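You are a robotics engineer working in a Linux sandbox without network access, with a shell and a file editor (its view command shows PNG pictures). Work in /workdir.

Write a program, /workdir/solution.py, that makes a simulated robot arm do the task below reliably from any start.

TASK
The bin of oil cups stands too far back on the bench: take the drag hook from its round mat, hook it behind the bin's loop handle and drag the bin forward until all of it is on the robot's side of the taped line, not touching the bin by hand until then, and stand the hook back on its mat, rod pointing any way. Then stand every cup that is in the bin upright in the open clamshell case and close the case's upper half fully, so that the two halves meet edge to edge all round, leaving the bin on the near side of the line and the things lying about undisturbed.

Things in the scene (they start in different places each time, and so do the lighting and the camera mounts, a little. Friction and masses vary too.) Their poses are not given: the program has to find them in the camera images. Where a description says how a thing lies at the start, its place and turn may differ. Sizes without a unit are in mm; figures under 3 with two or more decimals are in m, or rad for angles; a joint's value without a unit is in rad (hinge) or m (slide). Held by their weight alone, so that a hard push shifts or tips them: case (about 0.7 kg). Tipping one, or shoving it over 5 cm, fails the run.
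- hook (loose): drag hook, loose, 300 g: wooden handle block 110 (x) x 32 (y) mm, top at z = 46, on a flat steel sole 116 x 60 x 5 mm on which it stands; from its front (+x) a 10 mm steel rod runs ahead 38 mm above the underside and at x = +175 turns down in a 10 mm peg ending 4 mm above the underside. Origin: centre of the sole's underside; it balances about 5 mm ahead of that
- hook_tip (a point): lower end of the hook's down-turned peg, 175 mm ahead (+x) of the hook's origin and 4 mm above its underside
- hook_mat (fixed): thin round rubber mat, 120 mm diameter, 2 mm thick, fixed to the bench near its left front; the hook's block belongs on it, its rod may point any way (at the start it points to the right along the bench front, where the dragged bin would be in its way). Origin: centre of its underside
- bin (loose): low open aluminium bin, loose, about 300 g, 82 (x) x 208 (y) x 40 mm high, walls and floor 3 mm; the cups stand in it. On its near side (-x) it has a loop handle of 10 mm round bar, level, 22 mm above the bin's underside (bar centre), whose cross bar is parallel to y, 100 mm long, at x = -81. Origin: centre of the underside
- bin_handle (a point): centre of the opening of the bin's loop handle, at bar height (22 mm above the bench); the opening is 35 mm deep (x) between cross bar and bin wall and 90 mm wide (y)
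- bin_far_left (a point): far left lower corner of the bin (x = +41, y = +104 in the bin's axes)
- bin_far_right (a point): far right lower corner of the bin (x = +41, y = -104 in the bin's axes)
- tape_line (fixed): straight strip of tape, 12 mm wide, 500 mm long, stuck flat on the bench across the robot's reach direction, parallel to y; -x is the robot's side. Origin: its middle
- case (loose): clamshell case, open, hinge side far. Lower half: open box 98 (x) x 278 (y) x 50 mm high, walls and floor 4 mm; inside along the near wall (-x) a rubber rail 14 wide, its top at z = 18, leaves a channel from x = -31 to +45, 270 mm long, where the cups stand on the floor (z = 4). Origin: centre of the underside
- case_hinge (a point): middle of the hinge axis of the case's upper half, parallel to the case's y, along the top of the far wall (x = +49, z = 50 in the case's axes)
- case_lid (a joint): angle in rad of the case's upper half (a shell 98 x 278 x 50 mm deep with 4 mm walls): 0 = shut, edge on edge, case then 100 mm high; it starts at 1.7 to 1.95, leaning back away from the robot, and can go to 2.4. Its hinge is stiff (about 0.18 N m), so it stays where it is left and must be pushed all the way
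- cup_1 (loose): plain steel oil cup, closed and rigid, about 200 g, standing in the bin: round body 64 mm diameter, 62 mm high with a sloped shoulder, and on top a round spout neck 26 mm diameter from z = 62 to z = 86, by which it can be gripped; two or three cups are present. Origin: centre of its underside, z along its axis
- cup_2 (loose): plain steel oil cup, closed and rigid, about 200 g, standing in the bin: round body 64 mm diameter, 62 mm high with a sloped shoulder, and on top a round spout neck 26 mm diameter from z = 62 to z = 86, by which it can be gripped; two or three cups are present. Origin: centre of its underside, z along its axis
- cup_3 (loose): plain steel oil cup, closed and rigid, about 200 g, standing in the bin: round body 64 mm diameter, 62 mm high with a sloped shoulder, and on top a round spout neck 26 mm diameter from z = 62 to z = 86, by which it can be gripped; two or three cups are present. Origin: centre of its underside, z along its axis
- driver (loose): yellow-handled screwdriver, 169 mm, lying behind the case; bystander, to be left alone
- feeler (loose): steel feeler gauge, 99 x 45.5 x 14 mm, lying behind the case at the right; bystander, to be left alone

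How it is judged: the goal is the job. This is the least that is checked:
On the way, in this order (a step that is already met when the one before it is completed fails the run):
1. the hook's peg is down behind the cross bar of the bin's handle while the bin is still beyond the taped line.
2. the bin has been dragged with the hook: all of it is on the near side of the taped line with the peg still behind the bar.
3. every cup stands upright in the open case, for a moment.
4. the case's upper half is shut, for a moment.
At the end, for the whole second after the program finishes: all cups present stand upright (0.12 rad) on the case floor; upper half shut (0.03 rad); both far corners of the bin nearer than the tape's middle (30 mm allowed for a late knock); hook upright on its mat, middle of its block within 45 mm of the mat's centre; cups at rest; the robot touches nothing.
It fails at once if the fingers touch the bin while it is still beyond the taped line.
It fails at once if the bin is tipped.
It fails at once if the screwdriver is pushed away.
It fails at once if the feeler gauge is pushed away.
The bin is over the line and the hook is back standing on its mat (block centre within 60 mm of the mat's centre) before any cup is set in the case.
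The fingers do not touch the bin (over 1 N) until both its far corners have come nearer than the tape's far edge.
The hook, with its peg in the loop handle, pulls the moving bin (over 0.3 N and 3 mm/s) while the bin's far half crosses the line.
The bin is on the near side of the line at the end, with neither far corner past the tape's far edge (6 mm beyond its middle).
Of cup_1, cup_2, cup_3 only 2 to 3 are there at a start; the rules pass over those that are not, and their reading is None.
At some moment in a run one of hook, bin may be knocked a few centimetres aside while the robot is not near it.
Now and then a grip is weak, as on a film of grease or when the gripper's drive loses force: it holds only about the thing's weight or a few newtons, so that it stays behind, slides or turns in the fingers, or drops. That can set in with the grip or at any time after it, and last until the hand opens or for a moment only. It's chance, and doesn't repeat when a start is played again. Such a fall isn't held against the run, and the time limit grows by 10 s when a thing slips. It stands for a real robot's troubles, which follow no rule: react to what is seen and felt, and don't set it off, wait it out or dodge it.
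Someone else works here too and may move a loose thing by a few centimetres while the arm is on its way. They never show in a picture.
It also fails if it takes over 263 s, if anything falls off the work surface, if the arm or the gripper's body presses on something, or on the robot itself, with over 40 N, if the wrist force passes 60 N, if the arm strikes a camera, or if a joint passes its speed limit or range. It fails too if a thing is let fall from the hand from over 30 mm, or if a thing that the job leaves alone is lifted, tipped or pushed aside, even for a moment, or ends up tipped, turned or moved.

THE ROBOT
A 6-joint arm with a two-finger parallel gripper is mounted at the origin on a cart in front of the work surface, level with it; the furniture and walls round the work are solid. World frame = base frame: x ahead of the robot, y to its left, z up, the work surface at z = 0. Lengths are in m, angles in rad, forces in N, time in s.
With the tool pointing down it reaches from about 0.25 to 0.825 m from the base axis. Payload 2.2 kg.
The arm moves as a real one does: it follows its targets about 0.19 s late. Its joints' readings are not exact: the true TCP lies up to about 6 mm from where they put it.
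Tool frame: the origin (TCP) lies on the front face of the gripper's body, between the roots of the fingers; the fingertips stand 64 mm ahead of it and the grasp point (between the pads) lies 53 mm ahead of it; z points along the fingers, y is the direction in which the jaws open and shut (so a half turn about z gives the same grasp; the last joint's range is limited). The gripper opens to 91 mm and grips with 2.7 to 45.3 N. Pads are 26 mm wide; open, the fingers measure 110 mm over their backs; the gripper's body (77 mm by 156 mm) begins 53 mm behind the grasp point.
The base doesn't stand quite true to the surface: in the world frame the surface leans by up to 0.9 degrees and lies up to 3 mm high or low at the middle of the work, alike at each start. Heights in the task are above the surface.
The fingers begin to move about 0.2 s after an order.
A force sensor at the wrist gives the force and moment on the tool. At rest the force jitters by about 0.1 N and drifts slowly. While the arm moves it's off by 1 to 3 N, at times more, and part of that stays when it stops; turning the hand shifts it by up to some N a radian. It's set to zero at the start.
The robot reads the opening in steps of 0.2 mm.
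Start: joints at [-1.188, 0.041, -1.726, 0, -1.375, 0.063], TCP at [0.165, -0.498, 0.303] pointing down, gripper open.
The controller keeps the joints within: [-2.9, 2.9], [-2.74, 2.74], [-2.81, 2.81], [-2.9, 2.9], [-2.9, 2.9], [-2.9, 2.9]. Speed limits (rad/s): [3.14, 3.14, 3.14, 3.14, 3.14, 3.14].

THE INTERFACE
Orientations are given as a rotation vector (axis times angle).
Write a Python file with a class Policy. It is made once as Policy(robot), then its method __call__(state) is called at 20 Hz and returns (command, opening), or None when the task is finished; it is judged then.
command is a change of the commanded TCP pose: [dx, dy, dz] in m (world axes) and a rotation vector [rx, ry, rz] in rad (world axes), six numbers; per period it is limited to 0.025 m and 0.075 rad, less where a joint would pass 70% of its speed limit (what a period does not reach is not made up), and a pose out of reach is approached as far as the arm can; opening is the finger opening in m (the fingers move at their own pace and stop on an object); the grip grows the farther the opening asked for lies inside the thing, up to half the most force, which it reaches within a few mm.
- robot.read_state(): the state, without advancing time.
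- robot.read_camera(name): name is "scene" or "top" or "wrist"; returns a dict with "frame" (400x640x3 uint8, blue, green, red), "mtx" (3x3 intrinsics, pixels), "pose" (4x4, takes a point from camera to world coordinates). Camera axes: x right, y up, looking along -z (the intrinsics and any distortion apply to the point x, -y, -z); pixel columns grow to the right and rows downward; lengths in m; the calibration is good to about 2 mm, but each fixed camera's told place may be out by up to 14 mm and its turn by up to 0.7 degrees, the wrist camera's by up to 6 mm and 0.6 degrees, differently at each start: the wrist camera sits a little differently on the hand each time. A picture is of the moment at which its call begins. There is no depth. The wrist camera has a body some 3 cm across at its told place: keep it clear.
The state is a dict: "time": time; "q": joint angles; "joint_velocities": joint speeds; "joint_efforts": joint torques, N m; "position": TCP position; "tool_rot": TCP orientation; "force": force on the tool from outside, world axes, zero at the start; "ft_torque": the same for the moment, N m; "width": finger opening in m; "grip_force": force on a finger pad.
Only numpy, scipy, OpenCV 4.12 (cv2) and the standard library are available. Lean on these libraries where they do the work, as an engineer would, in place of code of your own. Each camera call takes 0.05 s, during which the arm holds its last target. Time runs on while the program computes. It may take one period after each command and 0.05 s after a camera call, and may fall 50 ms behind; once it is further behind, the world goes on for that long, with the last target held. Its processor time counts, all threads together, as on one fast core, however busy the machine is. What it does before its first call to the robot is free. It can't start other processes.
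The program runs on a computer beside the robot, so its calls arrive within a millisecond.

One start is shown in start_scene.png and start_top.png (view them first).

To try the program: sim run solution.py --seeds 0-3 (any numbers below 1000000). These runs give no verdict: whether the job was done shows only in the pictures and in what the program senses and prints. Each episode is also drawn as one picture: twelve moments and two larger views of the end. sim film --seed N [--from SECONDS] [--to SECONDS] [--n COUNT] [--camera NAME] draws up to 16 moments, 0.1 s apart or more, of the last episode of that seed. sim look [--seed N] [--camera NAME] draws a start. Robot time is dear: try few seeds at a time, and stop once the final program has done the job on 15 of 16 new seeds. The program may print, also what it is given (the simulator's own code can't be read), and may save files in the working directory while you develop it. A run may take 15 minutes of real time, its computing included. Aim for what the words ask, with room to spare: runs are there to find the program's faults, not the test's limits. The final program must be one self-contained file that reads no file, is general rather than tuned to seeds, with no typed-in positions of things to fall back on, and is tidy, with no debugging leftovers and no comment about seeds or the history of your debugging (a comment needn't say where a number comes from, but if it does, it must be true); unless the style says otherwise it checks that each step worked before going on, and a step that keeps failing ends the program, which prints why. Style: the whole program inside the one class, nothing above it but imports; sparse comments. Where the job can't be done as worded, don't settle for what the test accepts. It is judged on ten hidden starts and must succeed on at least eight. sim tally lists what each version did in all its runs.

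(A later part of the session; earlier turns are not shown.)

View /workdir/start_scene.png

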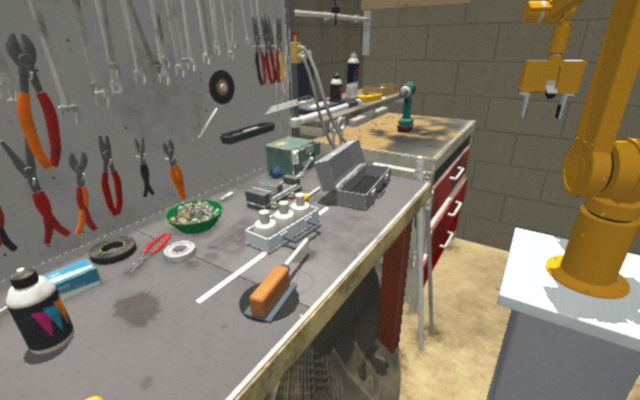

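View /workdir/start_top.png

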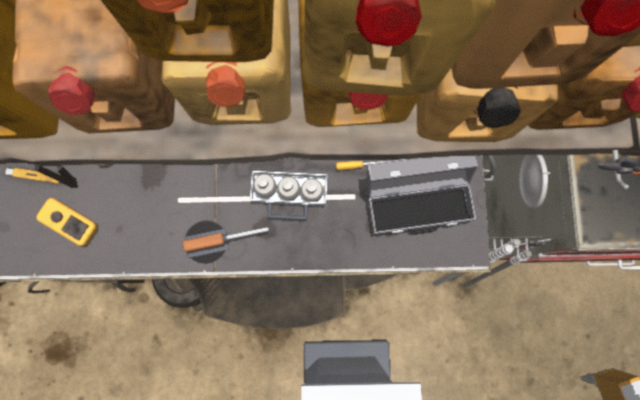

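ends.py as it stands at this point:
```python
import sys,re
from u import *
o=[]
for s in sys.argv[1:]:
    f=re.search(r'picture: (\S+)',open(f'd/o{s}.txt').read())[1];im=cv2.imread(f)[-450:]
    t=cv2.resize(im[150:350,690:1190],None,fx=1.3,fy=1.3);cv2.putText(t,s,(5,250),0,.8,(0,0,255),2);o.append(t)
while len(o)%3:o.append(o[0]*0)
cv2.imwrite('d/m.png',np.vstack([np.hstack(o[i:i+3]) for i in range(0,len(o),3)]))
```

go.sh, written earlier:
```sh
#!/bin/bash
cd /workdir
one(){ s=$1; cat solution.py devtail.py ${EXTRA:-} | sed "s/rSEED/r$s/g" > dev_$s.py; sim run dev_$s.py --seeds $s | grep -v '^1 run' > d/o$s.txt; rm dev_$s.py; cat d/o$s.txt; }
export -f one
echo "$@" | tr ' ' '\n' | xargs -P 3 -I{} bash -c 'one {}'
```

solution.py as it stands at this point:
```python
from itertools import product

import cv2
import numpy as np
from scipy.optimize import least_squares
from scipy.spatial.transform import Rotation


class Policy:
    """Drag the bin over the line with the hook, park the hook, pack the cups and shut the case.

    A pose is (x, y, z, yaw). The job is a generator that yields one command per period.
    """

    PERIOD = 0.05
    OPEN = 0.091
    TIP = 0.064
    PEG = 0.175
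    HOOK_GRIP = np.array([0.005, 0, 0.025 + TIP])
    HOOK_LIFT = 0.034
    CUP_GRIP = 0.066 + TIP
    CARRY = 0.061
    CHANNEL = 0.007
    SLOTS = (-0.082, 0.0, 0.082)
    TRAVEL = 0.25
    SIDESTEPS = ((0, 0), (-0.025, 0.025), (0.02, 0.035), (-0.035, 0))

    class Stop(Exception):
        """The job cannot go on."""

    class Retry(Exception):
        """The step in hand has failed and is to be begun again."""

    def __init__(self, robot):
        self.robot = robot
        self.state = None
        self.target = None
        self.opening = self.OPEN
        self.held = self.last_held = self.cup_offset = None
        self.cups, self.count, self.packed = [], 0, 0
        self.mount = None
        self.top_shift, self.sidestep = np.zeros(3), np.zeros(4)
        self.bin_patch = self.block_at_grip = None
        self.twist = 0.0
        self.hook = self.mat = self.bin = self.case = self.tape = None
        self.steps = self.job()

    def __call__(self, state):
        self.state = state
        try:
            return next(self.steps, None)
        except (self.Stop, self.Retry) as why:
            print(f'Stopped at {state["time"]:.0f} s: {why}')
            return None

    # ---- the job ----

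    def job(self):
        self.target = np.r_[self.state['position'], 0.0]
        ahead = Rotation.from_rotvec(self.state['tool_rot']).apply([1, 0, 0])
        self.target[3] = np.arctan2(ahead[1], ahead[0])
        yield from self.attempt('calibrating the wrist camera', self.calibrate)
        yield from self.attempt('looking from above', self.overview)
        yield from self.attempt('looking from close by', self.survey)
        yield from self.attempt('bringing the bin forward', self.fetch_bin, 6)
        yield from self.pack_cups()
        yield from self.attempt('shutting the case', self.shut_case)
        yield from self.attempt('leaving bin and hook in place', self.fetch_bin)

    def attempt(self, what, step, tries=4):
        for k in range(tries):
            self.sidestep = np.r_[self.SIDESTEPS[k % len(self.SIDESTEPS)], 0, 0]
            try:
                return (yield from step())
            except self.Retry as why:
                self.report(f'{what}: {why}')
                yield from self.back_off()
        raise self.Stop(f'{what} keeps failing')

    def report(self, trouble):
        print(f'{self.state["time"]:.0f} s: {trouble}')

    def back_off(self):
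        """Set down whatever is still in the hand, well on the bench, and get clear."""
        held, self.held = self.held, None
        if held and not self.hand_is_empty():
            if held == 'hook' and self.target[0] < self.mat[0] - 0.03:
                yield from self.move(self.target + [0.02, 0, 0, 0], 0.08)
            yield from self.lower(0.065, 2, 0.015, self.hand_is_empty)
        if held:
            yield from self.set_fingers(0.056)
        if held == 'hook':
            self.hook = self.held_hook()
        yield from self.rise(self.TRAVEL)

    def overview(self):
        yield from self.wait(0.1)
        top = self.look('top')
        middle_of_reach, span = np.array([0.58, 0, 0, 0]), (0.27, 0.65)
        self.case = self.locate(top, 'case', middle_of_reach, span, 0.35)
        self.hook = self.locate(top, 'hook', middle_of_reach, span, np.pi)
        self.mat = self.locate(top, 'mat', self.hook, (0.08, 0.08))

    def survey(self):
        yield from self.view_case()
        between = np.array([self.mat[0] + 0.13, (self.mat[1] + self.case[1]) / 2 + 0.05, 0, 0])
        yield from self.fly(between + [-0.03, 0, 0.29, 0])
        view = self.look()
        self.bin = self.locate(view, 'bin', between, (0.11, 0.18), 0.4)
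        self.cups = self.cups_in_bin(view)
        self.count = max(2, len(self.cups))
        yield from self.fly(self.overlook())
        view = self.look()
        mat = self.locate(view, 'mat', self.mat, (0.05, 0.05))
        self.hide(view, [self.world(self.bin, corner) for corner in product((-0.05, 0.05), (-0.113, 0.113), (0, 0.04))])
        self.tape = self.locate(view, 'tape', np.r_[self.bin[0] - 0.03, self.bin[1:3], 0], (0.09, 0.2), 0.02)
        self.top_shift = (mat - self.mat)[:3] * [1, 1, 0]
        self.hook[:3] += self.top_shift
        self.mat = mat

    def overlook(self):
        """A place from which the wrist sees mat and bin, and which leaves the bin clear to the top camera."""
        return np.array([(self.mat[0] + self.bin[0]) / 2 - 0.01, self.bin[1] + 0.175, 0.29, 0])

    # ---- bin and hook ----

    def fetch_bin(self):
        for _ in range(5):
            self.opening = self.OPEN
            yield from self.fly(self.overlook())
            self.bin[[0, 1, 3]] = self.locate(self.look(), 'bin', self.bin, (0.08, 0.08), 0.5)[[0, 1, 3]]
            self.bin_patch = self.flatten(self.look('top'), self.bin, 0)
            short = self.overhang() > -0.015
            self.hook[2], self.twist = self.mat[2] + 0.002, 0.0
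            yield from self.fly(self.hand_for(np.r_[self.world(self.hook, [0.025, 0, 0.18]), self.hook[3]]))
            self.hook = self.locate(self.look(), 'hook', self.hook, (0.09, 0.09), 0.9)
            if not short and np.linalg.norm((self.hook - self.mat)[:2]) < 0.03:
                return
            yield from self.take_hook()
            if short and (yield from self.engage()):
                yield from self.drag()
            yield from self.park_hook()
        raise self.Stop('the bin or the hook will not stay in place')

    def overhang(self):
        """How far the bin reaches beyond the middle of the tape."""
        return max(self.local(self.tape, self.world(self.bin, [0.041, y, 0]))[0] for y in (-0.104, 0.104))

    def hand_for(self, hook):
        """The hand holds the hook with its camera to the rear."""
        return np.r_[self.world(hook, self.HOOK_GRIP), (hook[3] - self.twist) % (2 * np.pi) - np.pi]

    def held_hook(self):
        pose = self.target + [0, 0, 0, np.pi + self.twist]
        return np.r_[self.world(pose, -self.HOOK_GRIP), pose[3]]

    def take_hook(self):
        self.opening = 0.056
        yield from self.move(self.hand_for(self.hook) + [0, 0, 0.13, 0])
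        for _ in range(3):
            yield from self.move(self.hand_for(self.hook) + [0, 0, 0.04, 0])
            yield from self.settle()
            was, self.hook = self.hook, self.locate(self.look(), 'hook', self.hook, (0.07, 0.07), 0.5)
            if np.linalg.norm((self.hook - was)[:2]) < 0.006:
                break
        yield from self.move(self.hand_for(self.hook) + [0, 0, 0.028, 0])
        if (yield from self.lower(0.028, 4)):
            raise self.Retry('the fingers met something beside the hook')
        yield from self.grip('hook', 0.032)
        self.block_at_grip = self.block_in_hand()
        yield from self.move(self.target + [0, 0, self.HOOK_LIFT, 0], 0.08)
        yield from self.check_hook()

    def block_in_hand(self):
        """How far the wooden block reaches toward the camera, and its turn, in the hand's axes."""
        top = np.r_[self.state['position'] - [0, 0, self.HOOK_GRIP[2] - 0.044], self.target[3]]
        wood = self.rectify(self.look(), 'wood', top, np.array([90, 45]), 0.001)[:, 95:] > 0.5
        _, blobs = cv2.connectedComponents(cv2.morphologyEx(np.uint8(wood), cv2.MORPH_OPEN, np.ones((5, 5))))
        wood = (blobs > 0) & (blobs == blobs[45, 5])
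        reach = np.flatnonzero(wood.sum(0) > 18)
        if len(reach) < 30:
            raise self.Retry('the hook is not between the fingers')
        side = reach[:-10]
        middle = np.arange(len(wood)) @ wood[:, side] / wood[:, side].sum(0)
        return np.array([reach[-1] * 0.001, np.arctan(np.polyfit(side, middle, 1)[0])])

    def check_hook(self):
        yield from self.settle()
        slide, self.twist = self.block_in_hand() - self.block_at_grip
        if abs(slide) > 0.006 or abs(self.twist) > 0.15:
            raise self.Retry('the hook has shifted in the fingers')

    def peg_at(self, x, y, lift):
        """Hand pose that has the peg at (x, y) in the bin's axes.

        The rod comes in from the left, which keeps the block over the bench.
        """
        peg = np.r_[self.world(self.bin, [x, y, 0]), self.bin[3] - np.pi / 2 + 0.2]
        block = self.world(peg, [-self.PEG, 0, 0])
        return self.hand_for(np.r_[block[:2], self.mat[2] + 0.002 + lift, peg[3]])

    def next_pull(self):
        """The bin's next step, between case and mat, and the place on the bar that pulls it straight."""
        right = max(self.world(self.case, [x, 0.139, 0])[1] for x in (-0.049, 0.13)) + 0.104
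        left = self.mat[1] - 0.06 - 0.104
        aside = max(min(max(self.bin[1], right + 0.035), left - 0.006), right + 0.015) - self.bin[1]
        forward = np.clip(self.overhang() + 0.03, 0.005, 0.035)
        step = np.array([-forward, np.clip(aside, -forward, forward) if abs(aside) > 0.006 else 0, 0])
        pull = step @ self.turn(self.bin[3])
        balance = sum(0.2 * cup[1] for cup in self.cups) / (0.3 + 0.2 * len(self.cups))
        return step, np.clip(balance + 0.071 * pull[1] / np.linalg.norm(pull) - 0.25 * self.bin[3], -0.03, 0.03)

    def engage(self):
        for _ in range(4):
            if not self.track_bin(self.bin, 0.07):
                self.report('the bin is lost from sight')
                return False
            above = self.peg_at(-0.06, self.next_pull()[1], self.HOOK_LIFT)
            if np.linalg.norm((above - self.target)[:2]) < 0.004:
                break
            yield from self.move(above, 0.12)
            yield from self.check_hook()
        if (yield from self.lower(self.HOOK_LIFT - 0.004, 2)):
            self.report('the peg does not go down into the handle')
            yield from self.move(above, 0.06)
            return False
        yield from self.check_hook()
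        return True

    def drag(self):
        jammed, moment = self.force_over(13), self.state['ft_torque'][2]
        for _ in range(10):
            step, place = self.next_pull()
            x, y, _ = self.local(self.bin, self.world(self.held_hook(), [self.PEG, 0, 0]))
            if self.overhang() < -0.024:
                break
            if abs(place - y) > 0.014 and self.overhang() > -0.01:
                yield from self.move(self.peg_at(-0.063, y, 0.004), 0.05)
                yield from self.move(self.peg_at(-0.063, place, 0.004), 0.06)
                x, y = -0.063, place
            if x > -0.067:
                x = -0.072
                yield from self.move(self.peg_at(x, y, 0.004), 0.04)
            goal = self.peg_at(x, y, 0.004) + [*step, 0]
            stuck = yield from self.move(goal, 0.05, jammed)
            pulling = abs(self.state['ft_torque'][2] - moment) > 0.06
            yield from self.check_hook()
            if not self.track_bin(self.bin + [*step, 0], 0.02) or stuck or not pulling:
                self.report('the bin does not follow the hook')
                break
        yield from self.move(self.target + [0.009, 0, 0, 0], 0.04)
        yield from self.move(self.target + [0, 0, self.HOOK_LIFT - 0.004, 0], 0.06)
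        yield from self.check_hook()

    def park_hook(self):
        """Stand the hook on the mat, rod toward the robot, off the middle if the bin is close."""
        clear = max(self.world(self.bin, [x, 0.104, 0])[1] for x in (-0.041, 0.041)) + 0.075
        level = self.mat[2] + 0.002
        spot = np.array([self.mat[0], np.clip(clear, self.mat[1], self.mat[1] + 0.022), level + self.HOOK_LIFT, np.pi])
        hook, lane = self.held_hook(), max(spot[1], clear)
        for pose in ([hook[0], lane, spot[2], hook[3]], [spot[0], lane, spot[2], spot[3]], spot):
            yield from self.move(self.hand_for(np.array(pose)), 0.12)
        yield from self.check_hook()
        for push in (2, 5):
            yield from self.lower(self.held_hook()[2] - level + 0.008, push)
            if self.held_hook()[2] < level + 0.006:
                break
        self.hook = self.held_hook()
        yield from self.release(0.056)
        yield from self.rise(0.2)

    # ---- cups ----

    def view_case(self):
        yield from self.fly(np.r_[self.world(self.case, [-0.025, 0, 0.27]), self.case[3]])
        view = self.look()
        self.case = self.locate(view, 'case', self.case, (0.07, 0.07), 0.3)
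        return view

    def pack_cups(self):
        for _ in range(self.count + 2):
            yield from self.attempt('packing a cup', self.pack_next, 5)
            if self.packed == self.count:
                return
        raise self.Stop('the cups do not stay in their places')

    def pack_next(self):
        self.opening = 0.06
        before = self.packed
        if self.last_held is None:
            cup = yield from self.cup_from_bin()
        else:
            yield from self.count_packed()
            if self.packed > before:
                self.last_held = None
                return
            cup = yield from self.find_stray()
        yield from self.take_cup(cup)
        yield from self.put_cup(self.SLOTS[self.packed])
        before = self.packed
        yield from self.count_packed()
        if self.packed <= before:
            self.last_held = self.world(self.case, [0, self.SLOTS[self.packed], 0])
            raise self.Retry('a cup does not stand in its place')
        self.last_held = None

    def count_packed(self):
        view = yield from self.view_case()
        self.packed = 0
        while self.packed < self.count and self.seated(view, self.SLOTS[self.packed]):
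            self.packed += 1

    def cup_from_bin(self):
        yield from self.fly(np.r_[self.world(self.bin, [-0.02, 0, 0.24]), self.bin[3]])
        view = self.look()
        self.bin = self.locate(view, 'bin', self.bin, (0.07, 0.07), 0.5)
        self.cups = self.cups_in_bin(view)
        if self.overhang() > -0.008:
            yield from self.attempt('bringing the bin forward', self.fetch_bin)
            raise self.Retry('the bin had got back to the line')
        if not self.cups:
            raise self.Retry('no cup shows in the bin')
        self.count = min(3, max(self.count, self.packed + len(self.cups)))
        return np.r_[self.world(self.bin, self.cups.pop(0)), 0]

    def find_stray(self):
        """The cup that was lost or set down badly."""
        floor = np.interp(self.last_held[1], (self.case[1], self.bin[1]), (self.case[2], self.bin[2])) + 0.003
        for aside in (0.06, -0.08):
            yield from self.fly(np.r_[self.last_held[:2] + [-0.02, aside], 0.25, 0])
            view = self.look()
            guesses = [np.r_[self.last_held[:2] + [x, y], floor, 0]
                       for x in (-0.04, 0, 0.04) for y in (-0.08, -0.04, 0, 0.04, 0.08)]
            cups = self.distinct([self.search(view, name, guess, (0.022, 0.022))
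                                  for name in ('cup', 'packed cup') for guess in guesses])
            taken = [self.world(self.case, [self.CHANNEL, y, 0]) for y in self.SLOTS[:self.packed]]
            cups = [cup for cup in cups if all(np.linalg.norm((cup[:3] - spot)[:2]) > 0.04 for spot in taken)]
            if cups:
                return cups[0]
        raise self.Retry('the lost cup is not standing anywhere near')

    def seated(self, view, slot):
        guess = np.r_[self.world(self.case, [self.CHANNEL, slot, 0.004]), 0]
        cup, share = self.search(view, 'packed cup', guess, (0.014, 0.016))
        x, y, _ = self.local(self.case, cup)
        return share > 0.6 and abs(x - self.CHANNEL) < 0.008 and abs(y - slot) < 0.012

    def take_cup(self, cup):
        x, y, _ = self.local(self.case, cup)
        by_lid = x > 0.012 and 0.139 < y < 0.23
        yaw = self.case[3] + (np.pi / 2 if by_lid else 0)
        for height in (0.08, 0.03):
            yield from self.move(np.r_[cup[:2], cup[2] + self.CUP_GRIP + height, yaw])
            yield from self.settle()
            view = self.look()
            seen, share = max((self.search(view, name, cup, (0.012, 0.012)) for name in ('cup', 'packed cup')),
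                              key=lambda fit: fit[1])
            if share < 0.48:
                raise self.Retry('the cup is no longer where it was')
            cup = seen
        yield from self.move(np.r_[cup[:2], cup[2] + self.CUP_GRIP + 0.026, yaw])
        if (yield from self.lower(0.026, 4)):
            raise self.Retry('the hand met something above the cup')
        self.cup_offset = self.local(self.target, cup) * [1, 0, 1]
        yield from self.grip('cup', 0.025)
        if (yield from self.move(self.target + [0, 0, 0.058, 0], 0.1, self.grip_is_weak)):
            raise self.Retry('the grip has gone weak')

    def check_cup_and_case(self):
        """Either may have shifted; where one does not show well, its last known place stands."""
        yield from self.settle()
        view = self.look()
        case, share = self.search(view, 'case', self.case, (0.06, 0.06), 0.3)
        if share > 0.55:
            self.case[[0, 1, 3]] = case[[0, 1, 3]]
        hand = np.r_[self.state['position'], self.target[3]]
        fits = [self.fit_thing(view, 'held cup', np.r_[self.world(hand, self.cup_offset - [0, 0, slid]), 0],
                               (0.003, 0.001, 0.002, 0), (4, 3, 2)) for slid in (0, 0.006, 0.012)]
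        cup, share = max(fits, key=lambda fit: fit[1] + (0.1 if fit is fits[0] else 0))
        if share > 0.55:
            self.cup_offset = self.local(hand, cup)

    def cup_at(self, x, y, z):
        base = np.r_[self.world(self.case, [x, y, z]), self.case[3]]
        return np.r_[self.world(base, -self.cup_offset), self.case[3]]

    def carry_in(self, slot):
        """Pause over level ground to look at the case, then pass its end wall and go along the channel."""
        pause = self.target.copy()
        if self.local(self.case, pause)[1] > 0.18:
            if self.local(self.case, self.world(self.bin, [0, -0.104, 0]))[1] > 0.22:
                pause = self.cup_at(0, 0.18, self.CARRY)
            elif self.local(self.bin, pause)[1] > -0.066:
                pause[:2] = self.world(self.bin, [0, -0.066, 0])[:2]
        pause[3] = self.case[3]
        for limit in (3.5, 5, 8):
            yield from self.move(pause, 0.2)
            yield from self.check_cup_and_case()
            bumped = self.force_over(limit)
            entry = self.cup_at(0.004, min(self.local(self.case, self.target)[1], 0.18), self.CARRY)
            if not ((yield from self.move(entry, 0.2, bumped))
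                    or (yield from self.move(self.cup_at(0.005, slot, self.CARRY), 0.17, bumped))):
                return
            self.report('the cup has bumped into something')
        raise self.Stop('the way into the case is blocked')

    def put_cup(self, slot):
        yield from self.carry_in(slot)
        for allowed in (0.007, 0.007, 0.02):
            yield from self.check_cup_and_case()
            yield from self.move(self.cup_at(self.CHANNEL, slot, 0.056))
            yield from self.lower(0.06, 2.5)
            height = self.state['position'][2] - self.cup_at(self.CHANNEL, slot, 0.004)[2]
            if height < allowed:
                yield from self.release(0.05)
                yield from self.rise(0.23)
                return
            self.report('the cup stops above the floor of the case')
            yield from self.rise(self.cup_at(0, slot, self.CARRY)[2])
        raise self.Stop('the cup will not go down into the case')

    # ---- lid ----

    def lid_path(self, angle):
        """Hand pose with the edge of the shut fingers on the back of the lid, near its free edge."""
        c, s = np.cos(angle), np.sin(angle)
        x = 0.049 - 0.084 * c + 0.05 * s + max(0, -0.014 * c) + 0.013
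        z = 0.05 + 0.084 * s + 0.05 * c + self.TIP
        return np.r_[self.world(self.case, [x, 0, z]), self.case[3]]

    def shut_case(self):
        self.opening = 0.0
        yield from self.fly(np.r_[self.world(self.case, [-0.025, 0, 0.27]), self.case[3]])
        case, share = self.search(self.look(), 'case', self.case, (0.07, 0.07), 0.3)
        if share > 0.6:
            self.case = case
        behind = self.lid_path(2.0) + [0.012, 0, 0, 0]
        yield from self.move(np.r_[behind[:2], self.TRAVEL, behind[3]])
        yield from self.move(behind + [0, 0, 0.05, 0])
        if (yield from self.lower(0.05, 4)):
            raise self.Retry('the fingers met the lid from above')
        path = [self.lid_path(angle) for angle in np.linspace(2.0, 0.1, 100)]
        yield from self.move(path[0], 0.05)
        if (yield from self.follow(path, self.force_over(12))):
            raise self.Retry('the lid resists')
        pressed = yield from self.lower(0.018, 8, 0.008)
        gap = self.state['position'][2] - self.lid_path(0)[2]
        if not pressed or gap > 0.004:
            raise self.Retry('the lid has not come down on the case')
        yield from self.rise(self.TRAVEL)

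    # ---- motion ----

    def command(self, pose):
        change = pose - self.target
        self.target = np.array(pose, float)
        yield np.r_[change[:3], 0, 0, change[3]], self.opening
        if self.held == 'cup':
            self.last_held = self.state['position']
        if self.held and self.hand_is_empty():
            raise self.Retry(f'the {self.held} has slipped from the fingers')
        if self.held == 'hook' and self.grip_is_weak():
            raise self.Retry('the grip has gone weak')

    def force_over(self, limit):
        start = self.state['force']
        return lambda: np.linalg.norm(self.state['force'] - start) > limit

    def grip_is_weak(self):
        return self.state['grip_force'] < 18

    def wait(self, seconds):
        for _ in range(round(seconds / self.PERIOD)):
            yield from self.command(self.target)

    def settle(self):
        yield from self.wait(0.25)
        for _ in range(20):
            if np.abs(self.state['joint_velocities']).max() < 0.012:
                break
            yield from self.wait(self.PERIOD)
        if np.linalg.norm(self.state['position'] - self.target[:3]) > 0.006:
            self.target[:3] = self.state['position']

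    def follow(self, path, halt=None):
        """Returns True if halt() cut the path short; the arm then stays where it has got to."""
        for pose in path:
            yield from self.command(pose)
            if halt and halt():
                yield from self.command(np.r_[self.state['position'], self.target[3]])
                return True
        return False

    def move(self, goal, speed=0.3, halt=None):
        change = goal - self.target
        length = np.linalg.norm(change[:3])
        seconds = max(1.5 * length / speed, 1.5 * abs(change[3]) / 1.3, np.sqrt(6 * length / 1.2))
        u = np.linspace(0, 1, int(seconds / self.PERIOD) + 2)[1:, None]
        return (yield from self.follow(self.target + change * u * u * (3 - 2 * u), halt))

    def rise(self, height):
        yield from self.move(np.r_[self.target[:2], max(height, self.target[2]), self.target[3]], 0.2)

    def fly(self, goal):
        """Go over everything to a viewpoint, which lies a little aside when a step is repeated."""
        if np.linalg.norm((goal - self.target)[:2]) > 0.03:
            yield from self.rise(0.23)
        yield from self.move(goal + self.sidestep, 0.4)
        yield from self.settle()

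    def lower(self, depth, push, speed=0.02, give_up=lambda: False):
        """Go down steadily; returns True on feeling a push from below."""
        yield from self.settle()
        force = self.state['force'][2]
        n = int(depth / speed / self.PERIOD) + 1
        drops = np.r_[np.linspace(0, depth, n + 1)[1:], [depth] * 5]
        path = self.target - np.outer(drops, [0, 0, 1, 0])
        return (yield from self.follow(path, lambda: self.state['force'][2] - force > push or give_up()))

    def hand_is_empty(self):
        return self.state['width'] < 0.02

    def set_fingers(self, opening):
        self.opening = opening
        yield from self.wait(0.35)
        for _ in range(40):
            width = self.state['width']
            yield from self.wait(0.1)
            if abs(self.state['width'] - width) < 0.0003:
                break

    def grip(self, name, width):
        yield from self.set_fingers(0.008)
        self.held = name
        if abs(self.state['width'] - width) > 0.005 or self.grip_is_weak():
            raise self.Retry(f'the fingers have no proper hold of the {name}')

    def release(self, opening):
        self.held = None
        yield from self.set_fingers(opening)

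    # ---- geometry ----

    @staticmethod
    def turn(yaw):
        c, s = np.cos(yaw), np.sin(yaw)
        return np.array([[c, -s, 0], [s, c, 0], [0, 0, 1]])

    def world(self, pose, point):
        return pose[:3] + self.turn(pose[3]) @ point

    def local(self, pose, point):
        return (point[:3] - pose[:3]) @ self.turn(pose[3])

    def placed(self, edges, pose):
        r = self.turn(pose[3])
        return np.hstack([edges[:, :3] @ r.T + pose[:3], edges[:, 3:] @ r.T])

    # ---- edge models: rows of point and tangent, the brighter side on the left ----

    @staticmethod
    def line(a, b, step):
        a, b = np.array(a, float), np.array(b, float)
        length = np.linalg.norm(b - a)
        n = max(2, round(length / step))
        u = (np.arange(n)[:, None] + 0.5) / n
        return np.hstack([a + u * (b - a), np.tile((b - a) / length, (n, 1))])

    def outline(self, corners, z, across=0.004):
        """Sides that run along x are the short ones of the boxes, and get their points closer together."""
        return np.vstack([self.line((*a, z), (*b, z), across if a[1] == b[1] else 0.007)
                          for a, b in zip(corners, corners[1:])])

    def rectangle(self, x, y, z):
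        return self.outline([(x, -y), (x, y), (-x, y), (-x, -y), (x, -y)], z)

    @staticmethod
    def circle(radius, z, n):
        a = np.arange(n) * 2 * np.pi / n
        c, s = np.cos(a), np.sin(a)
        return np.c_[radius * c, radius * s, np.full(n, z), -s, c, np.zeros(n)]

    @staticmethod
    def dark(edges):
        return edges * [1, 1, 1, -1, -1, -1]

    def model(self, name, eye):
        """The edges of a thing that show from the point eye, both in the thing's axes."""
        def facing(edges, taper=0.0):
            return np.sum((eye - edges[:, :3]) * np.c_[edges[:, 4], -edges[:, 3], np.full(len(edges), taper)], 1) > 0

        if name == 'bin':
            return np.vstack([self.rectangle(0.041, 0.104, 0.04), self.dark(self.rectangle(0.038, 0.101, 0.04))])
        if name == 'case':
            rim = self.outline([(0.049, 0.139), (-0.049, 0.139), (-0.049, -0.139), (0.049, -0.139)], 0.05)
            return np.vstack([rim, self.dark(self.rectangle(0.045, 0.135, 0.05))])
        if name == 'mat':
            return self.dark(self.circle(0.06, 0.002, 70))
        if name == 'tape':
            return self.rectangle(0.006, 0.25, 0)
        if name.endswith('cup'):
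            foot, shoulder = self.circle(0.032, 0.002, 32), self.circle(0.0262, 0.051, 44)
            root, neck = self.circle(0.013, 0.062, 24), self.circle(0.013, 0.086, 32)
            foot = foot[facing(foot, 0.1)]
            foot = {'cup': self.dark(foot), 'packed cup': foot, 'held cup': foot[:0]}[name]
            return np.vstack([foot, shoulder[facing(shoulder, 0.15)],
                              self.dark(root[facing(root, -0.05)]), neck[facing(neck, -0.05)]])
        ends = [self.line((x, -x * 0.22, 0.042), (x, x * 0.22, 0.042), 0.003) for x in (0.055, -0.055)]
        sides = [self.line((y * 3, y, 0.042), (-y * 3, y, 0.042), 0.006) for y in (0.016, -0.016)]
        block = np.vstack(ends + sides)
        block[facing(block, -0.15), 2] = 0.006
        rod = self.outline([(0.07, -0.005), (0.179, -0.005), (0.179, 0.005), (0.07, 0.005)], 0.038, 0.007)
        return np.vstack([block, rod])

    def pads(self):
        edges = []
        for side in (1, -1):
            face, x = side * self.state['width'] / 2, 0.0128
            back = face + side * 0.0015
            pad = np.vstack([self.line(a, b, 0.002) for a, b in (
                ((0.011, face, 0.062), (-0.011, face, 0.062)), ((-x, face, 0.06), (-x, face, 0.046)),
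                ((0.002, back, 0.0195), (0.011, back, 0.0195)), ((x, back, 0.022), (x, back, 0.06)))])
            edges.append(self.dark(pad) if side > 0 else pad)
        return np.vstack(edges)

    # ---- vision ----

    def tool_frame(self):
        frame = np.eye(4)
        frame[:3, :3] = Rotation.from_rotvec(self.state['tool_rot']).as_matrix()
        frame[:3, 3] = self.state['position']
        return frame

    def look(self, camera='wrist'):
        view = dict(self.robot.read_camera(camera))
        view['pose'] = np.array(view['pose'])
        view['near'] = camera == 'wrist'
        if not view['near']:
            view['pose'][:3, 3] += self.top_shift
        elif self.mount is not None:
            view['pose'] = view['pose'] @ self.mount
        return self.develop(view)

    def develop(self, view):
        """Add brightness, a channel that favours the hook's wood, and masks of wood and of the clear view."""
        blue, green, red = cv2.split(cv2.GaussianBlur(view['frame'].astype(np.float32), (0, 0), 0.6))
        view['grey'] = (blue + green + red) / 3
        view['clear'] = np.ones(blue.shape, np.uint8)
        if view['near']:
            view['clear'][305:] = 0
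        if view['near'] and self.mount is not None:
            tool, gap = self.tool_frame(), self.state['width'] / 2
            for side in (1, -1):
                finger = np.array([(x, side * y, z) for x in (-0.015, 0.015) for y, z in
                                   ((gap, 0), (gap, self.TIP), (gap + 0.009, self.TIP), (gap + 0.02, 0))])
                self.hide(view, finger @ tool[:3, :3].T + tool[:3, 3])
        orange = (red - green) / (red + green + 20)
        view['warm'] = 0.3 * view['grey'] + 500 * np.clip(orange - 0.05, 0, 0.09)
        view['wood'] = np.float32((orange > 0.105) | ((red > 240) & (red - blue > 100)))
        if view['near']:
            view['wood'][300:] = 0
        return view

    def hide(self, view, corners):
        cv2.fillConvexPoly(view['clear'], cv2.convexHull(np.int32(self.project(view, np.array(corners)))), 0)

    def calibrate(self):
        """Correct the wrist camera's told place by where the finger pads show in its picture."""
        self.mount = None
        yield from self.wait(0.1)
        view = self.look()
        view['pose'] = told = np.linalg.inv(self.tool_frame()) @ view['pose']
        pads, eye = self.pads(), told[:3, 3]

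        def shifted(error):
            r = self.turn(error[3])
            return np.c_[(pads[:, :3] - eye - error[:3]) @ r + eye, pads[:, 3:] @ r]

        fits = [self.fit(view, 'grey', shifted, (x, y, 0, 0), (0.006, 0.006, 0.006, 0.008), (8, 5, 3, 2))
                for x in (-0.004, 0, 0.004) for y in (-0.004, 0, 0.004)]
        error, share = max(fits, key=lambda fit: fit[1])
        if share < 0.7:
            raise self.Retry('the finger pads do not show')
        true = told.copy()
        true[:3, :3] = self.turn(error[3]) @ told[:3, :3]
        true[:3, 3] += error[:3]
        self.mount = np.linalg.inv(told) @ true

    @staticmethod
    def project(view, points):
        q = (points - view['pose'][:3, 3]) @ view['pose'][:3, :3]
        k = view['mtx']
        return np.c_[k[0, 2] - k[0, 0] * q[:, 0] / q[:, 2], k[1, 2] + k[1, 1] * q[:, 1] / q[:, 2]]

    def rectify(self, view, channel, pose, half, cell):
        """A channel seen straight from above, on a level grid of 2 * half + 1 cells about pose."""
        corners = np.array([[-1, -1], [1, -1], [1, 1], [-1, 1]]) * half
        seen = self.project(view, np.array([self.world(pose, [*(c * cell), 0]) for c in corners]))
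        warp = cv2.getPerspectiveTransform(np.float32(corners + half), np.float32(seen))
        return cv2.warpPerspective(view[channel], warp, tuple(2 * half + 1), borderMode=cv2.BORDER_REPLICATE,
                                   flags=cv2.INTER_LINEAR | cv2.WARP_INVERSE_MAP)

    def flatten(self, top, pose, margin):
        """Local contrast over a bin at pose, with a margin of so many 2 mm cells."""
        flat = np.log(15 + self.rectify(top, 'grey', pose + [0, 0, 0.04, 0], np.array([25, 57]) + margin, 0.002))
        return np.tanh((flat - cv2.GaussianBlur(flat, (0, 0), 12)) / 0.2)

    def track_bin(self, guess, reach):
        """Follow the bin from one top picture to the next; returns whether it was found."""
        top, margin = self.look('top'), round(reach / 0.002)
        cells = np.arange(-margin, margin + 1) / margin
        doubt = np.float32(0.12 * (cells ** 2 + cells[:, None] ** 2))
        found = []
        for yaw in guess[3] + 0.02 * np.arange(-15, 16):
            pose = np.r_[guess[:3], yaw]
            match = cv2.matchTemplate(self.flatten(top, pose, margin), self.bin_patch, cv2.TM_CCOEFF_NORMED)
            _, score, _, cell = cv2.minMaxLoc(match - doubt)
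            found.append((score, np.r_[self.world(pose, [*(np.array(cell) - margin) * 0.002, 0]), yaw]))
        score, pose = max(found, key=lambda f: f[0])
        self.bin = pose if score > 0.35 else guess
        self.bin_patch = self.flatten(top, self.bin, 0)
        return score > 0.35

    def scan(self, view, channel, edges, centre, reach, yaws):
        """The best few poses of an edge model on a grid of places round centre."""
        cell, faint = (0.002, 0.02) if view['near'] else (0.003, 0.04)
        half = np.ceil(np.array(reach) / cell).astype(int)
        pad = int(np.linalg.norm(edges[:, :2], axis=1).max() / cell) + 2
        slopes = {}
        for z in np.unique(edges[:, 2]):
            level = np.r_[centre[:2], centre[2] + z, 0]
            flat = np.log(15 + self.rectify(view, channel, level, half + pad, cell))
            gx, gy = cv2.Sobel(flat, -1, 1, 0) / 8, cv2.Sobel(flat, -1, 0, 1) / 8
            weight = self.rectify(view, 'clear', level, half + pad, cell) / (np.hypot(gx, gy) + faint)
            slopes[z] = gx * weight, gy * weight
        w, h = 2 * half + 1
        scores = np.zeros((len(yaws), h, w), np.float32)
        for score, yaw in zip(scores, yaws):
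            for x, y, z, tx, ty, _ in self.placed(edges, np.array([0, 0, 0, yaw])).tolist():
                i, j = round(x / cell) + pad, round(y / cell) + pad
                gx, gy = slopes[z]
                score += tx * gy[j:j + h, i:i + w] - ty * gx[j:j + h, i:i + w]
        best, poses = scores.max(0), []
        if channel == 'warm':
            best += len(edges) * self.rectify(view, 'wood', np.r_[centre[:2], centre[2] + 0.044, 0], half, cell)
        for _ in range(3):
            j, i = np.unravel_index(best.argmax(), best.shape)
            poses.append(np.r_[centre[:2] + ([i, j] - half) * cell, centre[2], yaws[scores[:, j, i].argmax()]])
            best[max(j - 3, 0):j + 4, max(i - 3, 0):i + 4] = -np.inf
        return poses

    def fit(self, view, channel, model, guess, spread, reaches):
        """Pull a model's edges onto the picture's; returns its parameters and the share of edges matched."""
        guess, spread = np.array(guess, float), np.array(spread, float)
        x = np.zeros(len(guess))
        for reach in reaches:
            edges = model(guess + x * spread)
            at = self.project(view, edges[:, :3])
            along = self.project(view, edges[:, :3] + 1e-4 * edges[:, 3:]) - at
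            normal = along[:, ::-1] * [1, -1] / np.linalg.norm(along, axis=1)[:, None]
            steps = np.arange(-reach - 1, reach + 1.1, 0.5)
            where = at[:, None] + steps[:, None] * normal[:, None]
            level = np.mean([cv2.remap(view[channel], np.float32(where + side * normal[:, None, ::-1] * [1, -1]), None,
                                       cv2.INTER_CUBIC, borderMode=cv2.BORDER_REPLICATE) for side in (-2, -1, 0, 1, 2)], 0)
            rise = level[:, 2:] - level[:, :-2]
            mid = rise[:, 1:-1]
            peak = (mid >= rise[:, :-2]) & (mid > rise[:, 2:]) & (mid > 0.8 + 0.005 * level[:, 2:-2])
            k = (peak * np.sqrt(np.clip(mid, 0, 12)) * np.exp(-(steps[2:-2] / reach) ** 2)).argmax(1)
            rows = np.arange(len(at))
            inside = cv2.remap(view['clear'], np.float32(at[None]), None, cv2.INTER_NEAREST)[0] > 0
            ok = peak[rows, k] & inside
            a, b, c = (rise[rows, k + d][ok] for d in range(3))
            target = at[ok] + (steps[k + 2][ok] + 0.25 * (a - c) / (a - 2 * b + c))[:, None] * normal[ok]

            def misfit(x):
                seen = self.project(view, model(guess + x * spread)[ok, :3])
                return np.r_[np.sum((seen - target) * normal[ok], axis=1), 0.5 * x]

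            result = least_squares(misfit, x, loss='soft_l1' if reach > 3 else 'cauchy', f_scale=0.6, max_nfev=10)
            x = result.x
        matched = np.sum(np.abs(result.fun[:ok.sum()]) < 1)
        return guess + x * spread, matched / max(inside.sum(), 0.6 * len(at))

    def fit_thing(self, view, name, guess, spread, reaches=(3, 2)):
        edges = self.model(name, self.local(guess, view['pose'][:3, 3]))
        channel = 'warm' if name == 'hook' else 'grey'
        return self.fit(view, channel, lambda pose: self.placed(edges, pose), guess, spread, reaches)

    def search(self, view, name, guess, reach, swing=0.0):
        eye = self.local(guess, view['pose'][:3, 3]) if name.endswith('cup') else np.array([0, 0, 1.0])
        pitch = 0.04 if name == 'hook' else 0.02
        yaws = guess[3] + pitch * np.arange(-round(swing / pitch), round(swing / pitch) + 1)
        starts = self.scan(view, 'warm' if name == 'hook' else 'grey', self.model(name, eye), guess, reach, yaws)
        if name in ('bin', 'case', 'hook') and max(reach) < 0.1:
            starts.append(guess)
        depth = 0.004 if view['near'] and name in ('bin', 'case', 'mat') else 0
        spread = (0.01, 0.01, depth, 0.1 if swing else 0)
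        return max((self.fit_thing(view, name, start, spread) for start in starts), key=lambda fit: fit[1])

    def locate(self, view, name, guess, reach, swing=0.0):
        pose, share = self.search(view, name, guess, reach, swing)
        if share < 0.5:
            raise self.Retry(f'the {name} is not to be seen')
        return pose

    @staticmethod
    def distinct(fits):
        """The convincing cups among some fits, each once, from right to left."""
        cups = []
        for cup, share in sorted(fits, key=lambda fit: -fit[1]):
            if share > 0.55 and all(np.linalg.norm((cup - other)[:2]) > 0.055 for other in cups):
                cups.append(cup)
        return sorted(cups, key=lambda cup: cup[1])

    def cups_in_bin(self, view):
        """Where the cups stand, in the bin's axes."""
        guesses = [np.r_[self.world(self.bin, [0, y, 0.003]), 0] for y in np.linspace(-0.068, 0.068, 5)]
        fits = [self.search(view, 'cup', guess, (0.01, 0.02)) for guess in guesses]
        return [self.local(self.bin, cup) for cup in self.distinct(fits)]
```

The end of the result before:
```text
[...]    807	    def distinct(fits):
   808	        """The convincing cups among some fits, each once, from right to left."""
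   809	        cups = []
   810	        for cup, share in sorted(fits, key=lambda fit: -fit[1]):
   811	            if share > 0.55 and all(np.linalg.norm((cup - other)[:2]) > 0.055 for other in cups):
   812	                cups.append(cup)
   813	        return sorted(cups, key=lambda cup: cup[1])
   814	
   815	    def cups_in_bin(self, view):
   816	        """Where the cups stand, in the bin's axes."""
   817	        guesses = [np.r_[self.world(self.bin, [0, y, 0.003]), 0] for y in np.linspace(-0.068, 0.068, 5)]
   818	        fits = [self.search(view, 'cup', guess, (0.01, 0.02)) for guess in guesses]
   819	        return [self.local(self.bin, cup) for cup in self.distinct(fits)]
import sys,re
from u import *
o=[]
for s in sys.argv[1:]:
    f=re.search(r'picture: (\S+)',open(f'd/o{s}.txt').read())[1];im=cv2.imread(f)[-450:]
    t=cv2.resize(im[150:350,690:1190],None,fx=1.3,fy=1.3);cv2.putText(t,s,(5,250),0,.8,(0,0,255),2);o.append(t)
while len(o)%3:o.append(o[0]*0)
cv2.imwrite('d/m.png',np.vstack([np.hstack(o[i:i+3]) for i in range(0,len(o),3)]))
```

```bash
cd /workdir && python3 - <<'E'
s=open('solution.py').read()
a='''            level = np.mean([cv2.remap(view[channel], np.float32(where + side * normal[:, None, ::-1] * [1, -1]), None,
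                                       cv2.INTER_CUBIC, borderMode=cv2.BORDER_REPLICATE) for side in (-2, -1, 0, 1, 2)], 0)
'''
b='''            tangent = normal[:, None, ::-1] * [1, -1]
            level = np.mean([cv2.remap(view[channel], np.float32(where + side * tangent), None, cv2.INTER_CUBIC,
                                       borderMode=cv2.BORDER_REPLICATE) for side in (-2, -1, 0, 1, 2)], 0)
'''
assert a in s; s=s.replace(a,b)
a='''        ends = [self.line((x, -x * 0.22, 0.042), (x, x * 0.22, 0.042), 0.003) for x in (0.055, -0.055)]
        sides = [self.line((y * 3, y, 0.042), (-y * 3, y, 0.042), 0.006) for y in (0.016, -0.016)]
'''
b='''        ends = [self.line((s * 0.055, -s * 0.012, 0.042), (s * 0.055, s * 0.012, 0.042), 0.003) for s in (1, -1)]
        sides = [self.line((s * 0.048, s * 0.016, 0.042), (-s * 0.048, s * 0.016, 0.042), 0.006) for s in (1, -1)]
'''
assert a in s; s=s.replace(a,b)
open('solution.py','w').write(s)
E
awk 'length>120{print FILENAME": "FNR}' solution.py; md5sum solution.py
time (printf '%s\n' 100 101 102 103 104 105 | xargs -P3 -I{} sh -c 'sim run solution.py --seeds {} > d/o{}.txt 2>&1'); for s in 100 101 102 103 104 105; do echo "== $s"; cat d/o$s.txt; done; python3 ends.py 100 101 102 103 104 105
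```

```text
8502660c5bf49a702f6606c54bd89d4e  solution.py
== 100
seed 100: ran (90.52 s, 2.23 s of it while the program computed)
  peaks (forces smoothed over 0.04 s; joint_speed as a share of its limit): {'wrist_N': 13.7, 'joint_speed': 0.39}; upsets: ['bin knocked at 7.6 s']
seed 100 drawn, picture: /workdir/pics/film_49_100.png
1 run
== 101
seed 101: ran (115.9 s, 2.7 s of it while the program computed)
  peaks (forces smoothed over 0.04 s; joint_speed as a share of its limit): {'wrist_N': 14.99, 'joint_speed': 0.39}; upsets: ['hook knocked at 32.0 s']
seed 101 drawn, picture: /workdir/pics/film_51_101.png
1 run
== 102
seed 102: ran (86.9 s, 2.35 s of it while the program computed)
  peaks (forces smoothed over 0.04 s; joint_speed as a share of its limit): {'wrist_N': 13.37, 'joint_speed': 0.4}; upsets: ['case was moved 26 mm at 3.4 s', 'bin knocked at 10.1 s']
seed 102 drawn, picture: /workdir/pics/film_50_102.png
1 run
== 103
seed 103: ran (27.21 s, 2.01 s of it while the program computed)
  peaks (forces smoothed over 0.04 s; joint_speed as a share of its limit): {'wrist_N': 0.95, 'joint_speed': 0.27}; upsets: ['case was moved 18 mm at 3.3 s', 'bin knocked at 21.9 s']
  printed:
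    8 s: looking from close by: the tape is not to be seen
    14 s: looking from close by: the tape is not to be seen
    20 s: looking from close by: the tape is not to be seen
    26 s: looking from close by: the tape is not to be seen
    Stopped at 26 s: looking from close by keeps failing
seed 103 drawn, picture: /workdir/pics/film_52_103.png
1 run
== 104
seed 104: ran (104.72 s, 2.92 s of it while the program computed)
  peaks (forces smoothed over 0.04 s; joint_speed as a share of its limit): {'wrist_N': 13.56, 'joint_speed': 0.41}; upsets: ['hook knocked at 36.3 s']
seed 104 drawn, picture: /workdir/pics/film_53_104.png
1 run
== 105
seed 105: ran (120.32 s, 2.52 s of it while the program computed)
  peaks (forces smoothed over 0.04 s; joint_speed as a share of its limit): {'wrist_N': 15.69, 'joint_speed': 0.44}; upsets: ['case was moved 29 mm at 3.5 s', 'hook knocked at 35.2 s']
seed 105 drawn, picture: /workdir/pics/film_54_105.png
1 run

real	5m11.299s
user	0m0.235s
sys	0m0.046s
```

View /workdir/d/m.png

View /workdir/pics/film_52_103.png

```bash
cd /workdir; cat go.sh devtail.py; cat replay.py; cat show.py; cat u.py; ls d | head -100
```

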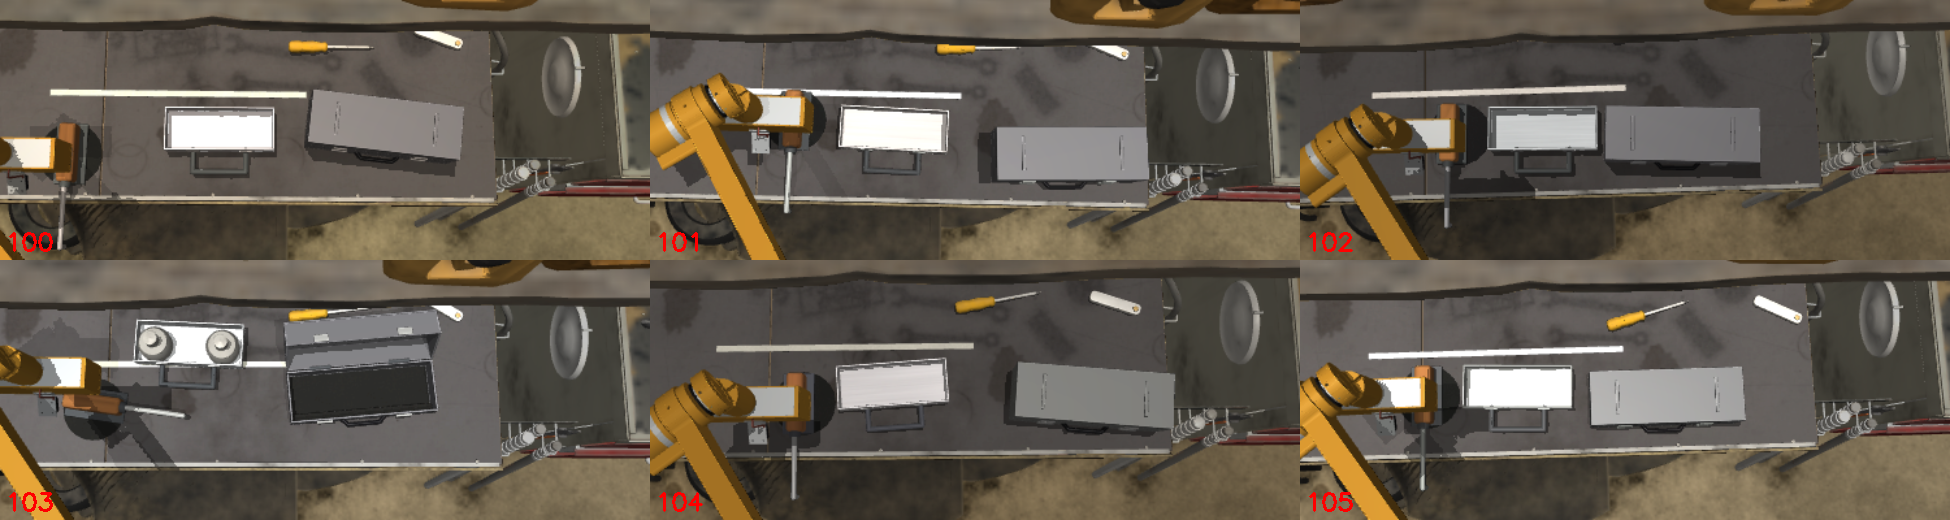

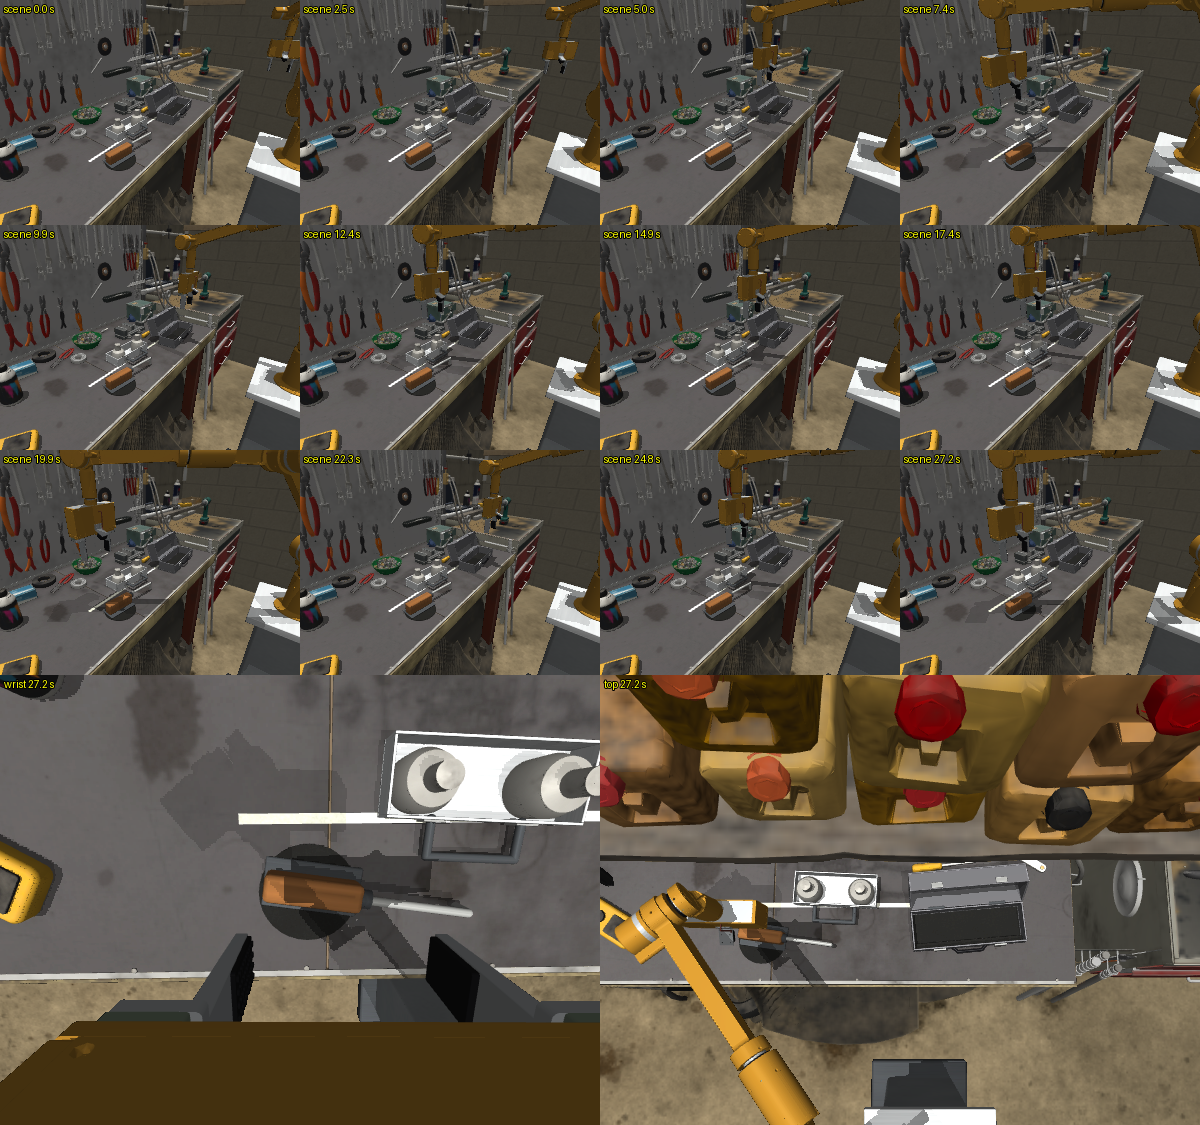

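```text
#!/bin/bash
cd /workdir
one(){ s=$1; cat solution.py devtail.py ${EXTRA:-} | sed "s/rSEED/r$s/g" > dev_$s.py; sim run dev_$s.py --seeds $s | grep -v '^1 run' > d/o$s.txt; rm dev_$s.py; cat d/o$s.txt; }
export -f one
echo "$@" | tr ' ' '\n' | xargs -P 3 -I{} bash -c 'one {}'


import pickle, os, time
_Base = Policy
class Policy(_Base):
    def __init__(self, robot):
        super().__init__(robot); self.L=[]; self.V=[]; self.N=[]
        np.set_printoptions(precision=4,suppress=True,linewidth=200,legacy='1.25')
    def note(self,*w):
        s=f"{self.state['time']:6.2f} v{len(self.V)-1} "+' '.join(f'{x:.4f}' if isinstance(x,float) else str(x) for x in w)
        self.N.append(s)
    def look(self,camera='wrist'):
        v=super().look(camera); self.V.append(dict(frame=v['frame'],pose=v['pose'].copy(),mtx=v['mtx'],near=v['near'],t=self.state['time'],st=self.state,fits=[])); v['fits']=self.V[-1]['fits']; return v
    def search(self,view,name,guess,*a):
        r=super().search(view,name,guess,*a); view['fits'].append((name,r[0],r[1],guess.copy(),a)); return r
    def __call__(self,st):
        try: r=super().__call__(st)
        except Exception:
            import traceback; traceback.print_exc(); self.N.append(traceback.format_exc()); r=None
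        self.L.append(dict(st,target=self.target.copy(),opening=self.opening))
        if r is None: self.dump()
        elif len(self.L)%40==0: open('/workdir/d/rSEED.txt','w').write('\n'.join(self.N))
        return r
    def dump(self):
        pickle.dump((self.V,self.L,self.N),open('/workdir/d/rSEED.pkl','wb')); open('/workdir/d/rSEED.txt','w').write('\n'.join(self.N))
import sys,time
from u import *
from solution import Policy
P=Policy(None);P.mount=np.eye(4)
names=sys.argv[1].split(',')
for seed in sys.argv[2:]:
  V,L,N=pickle.load(open(f'd/r{seed}.pkl','rb'))
  for i,v in enumerate(V):
    P.state=v['st'];w=None
    for n,p,sh,g,a in v['fits']:
        if n in names:
            if w is None: w=P.develop(dict(v))
            q,s2=P.search(w,n,g,*a);print(seed,i,n,p,f'{sh:.2f} -> {s2:.2f}',((q-p)*1000).round(1))
import sys
from u import *
from solution import Policy
P=Policy(None)
V,L,N=pickle.load(open(f'd/r{sys.argv[1]}.pkl','rb'))
ims=[]
for i in map(int,sys.argv[2:]):
    v=V[i];im=cv2.resize(v['frame'],None,fx=1.5,fy=1.5,interpolation=cv2.INTER_CUBIC)
    for n,p,sh,*_ in v['fits']:
        if sh<.33: continue
        e=P.placed(P.model(n,P.local(p,v['pose'][:3,3])),p)
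        for q in P.project(v,e[:,:3]): cv2.circle(im,tuple(((q+.5)*1.5).astype(int)),1,(0,0,255),-1)
    cv2.putText(im,f"v{i} t={v['t']:.1f}",(5,590),0,.7,(255,255,255),2);ims.append(im)
if len(ims)%2: ims.append(ims[0]*0)
cv2.imwrite('d/m.png',np.vstack([np.hstack(ims[i:i+2]) for i in range(0,len(ims),2)]))
import numpy as np, cv2, pickle
from scipy.spatial.transform import Rotation as Ro
np.set_printoptions(precision=4,suppress=True,linewidth=150)
def ray(c,u,v):
    K=c['mtx'];d=np.array([(u-K[0,2])/K[0,0],-(v-K[1,2])/K[1,1],-1]);return c['pose'][:3,3],c['pose'][:3,:3]@d
def bp(c,u,v,z=0):
    o,d=ray(c,u,v);return o+d*(z-o[2])/d[2]
def pr(c,P):
    P=np.atleast_2d(P);q=(P-c['pose'][:3,3])@c['pose'][:3,:3];K=c['mtx']
    return np.c_[K[0,2]+K[0,0]*q[:,0]/-q[:,2],K[1,2]-K[1,1]*q[:,1]/-q[:,2]]
X0.npy
X1.npy
X2.npy
X3.npy
X4.npy
X5.npy
m.png
m0.png
m1.png
m2.png
m3.png
o1.txt
o100.txt
o101.txt
o102.txt
o103.txt
o104.txt
o105.txt
o13.txt
o16.txt
o17.txt
o18.txt
o19.txt
o2.txt
o4.txt
o5.txt
o6.txt
o8.txt
p0.pkl
p1.pkl
p10.pkl
p11.pkl
p12.pkl
p13.pkl
p14.pkl
p15.pkl
p16.pkl
p17.pkl
p18.pkl
p19.pkl
p2.pkl
p3.pkl
p4.pkl
p5.pkl
p6.pkl
p7.pkl
p8.pkl
p9.pkl
r1.pkl
r1.txt
r12.pkl
r12.txt
r13.pkl
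r13.txt
r14.pkl
r14.txt
r16.pkl
r16.txt
r17.pkl
r17.txt
r18.pkl
r18.txt
r19.pkl
r19.txt
r2.pkl
r2.txt
r3.pkl
r3.txt
r4.pkl
r4.txt
r5.pkl
r5.txt
r6.pkl
r6.txt
r7.pkl
r7.txt
r8.pkl
r8.txt
rep.txt
scene.png
src_with_notes.py
top.png
v0.pkl
v1.pkl
v2.pkl
v3.pkl
v4.pkl
v5.pkl
```

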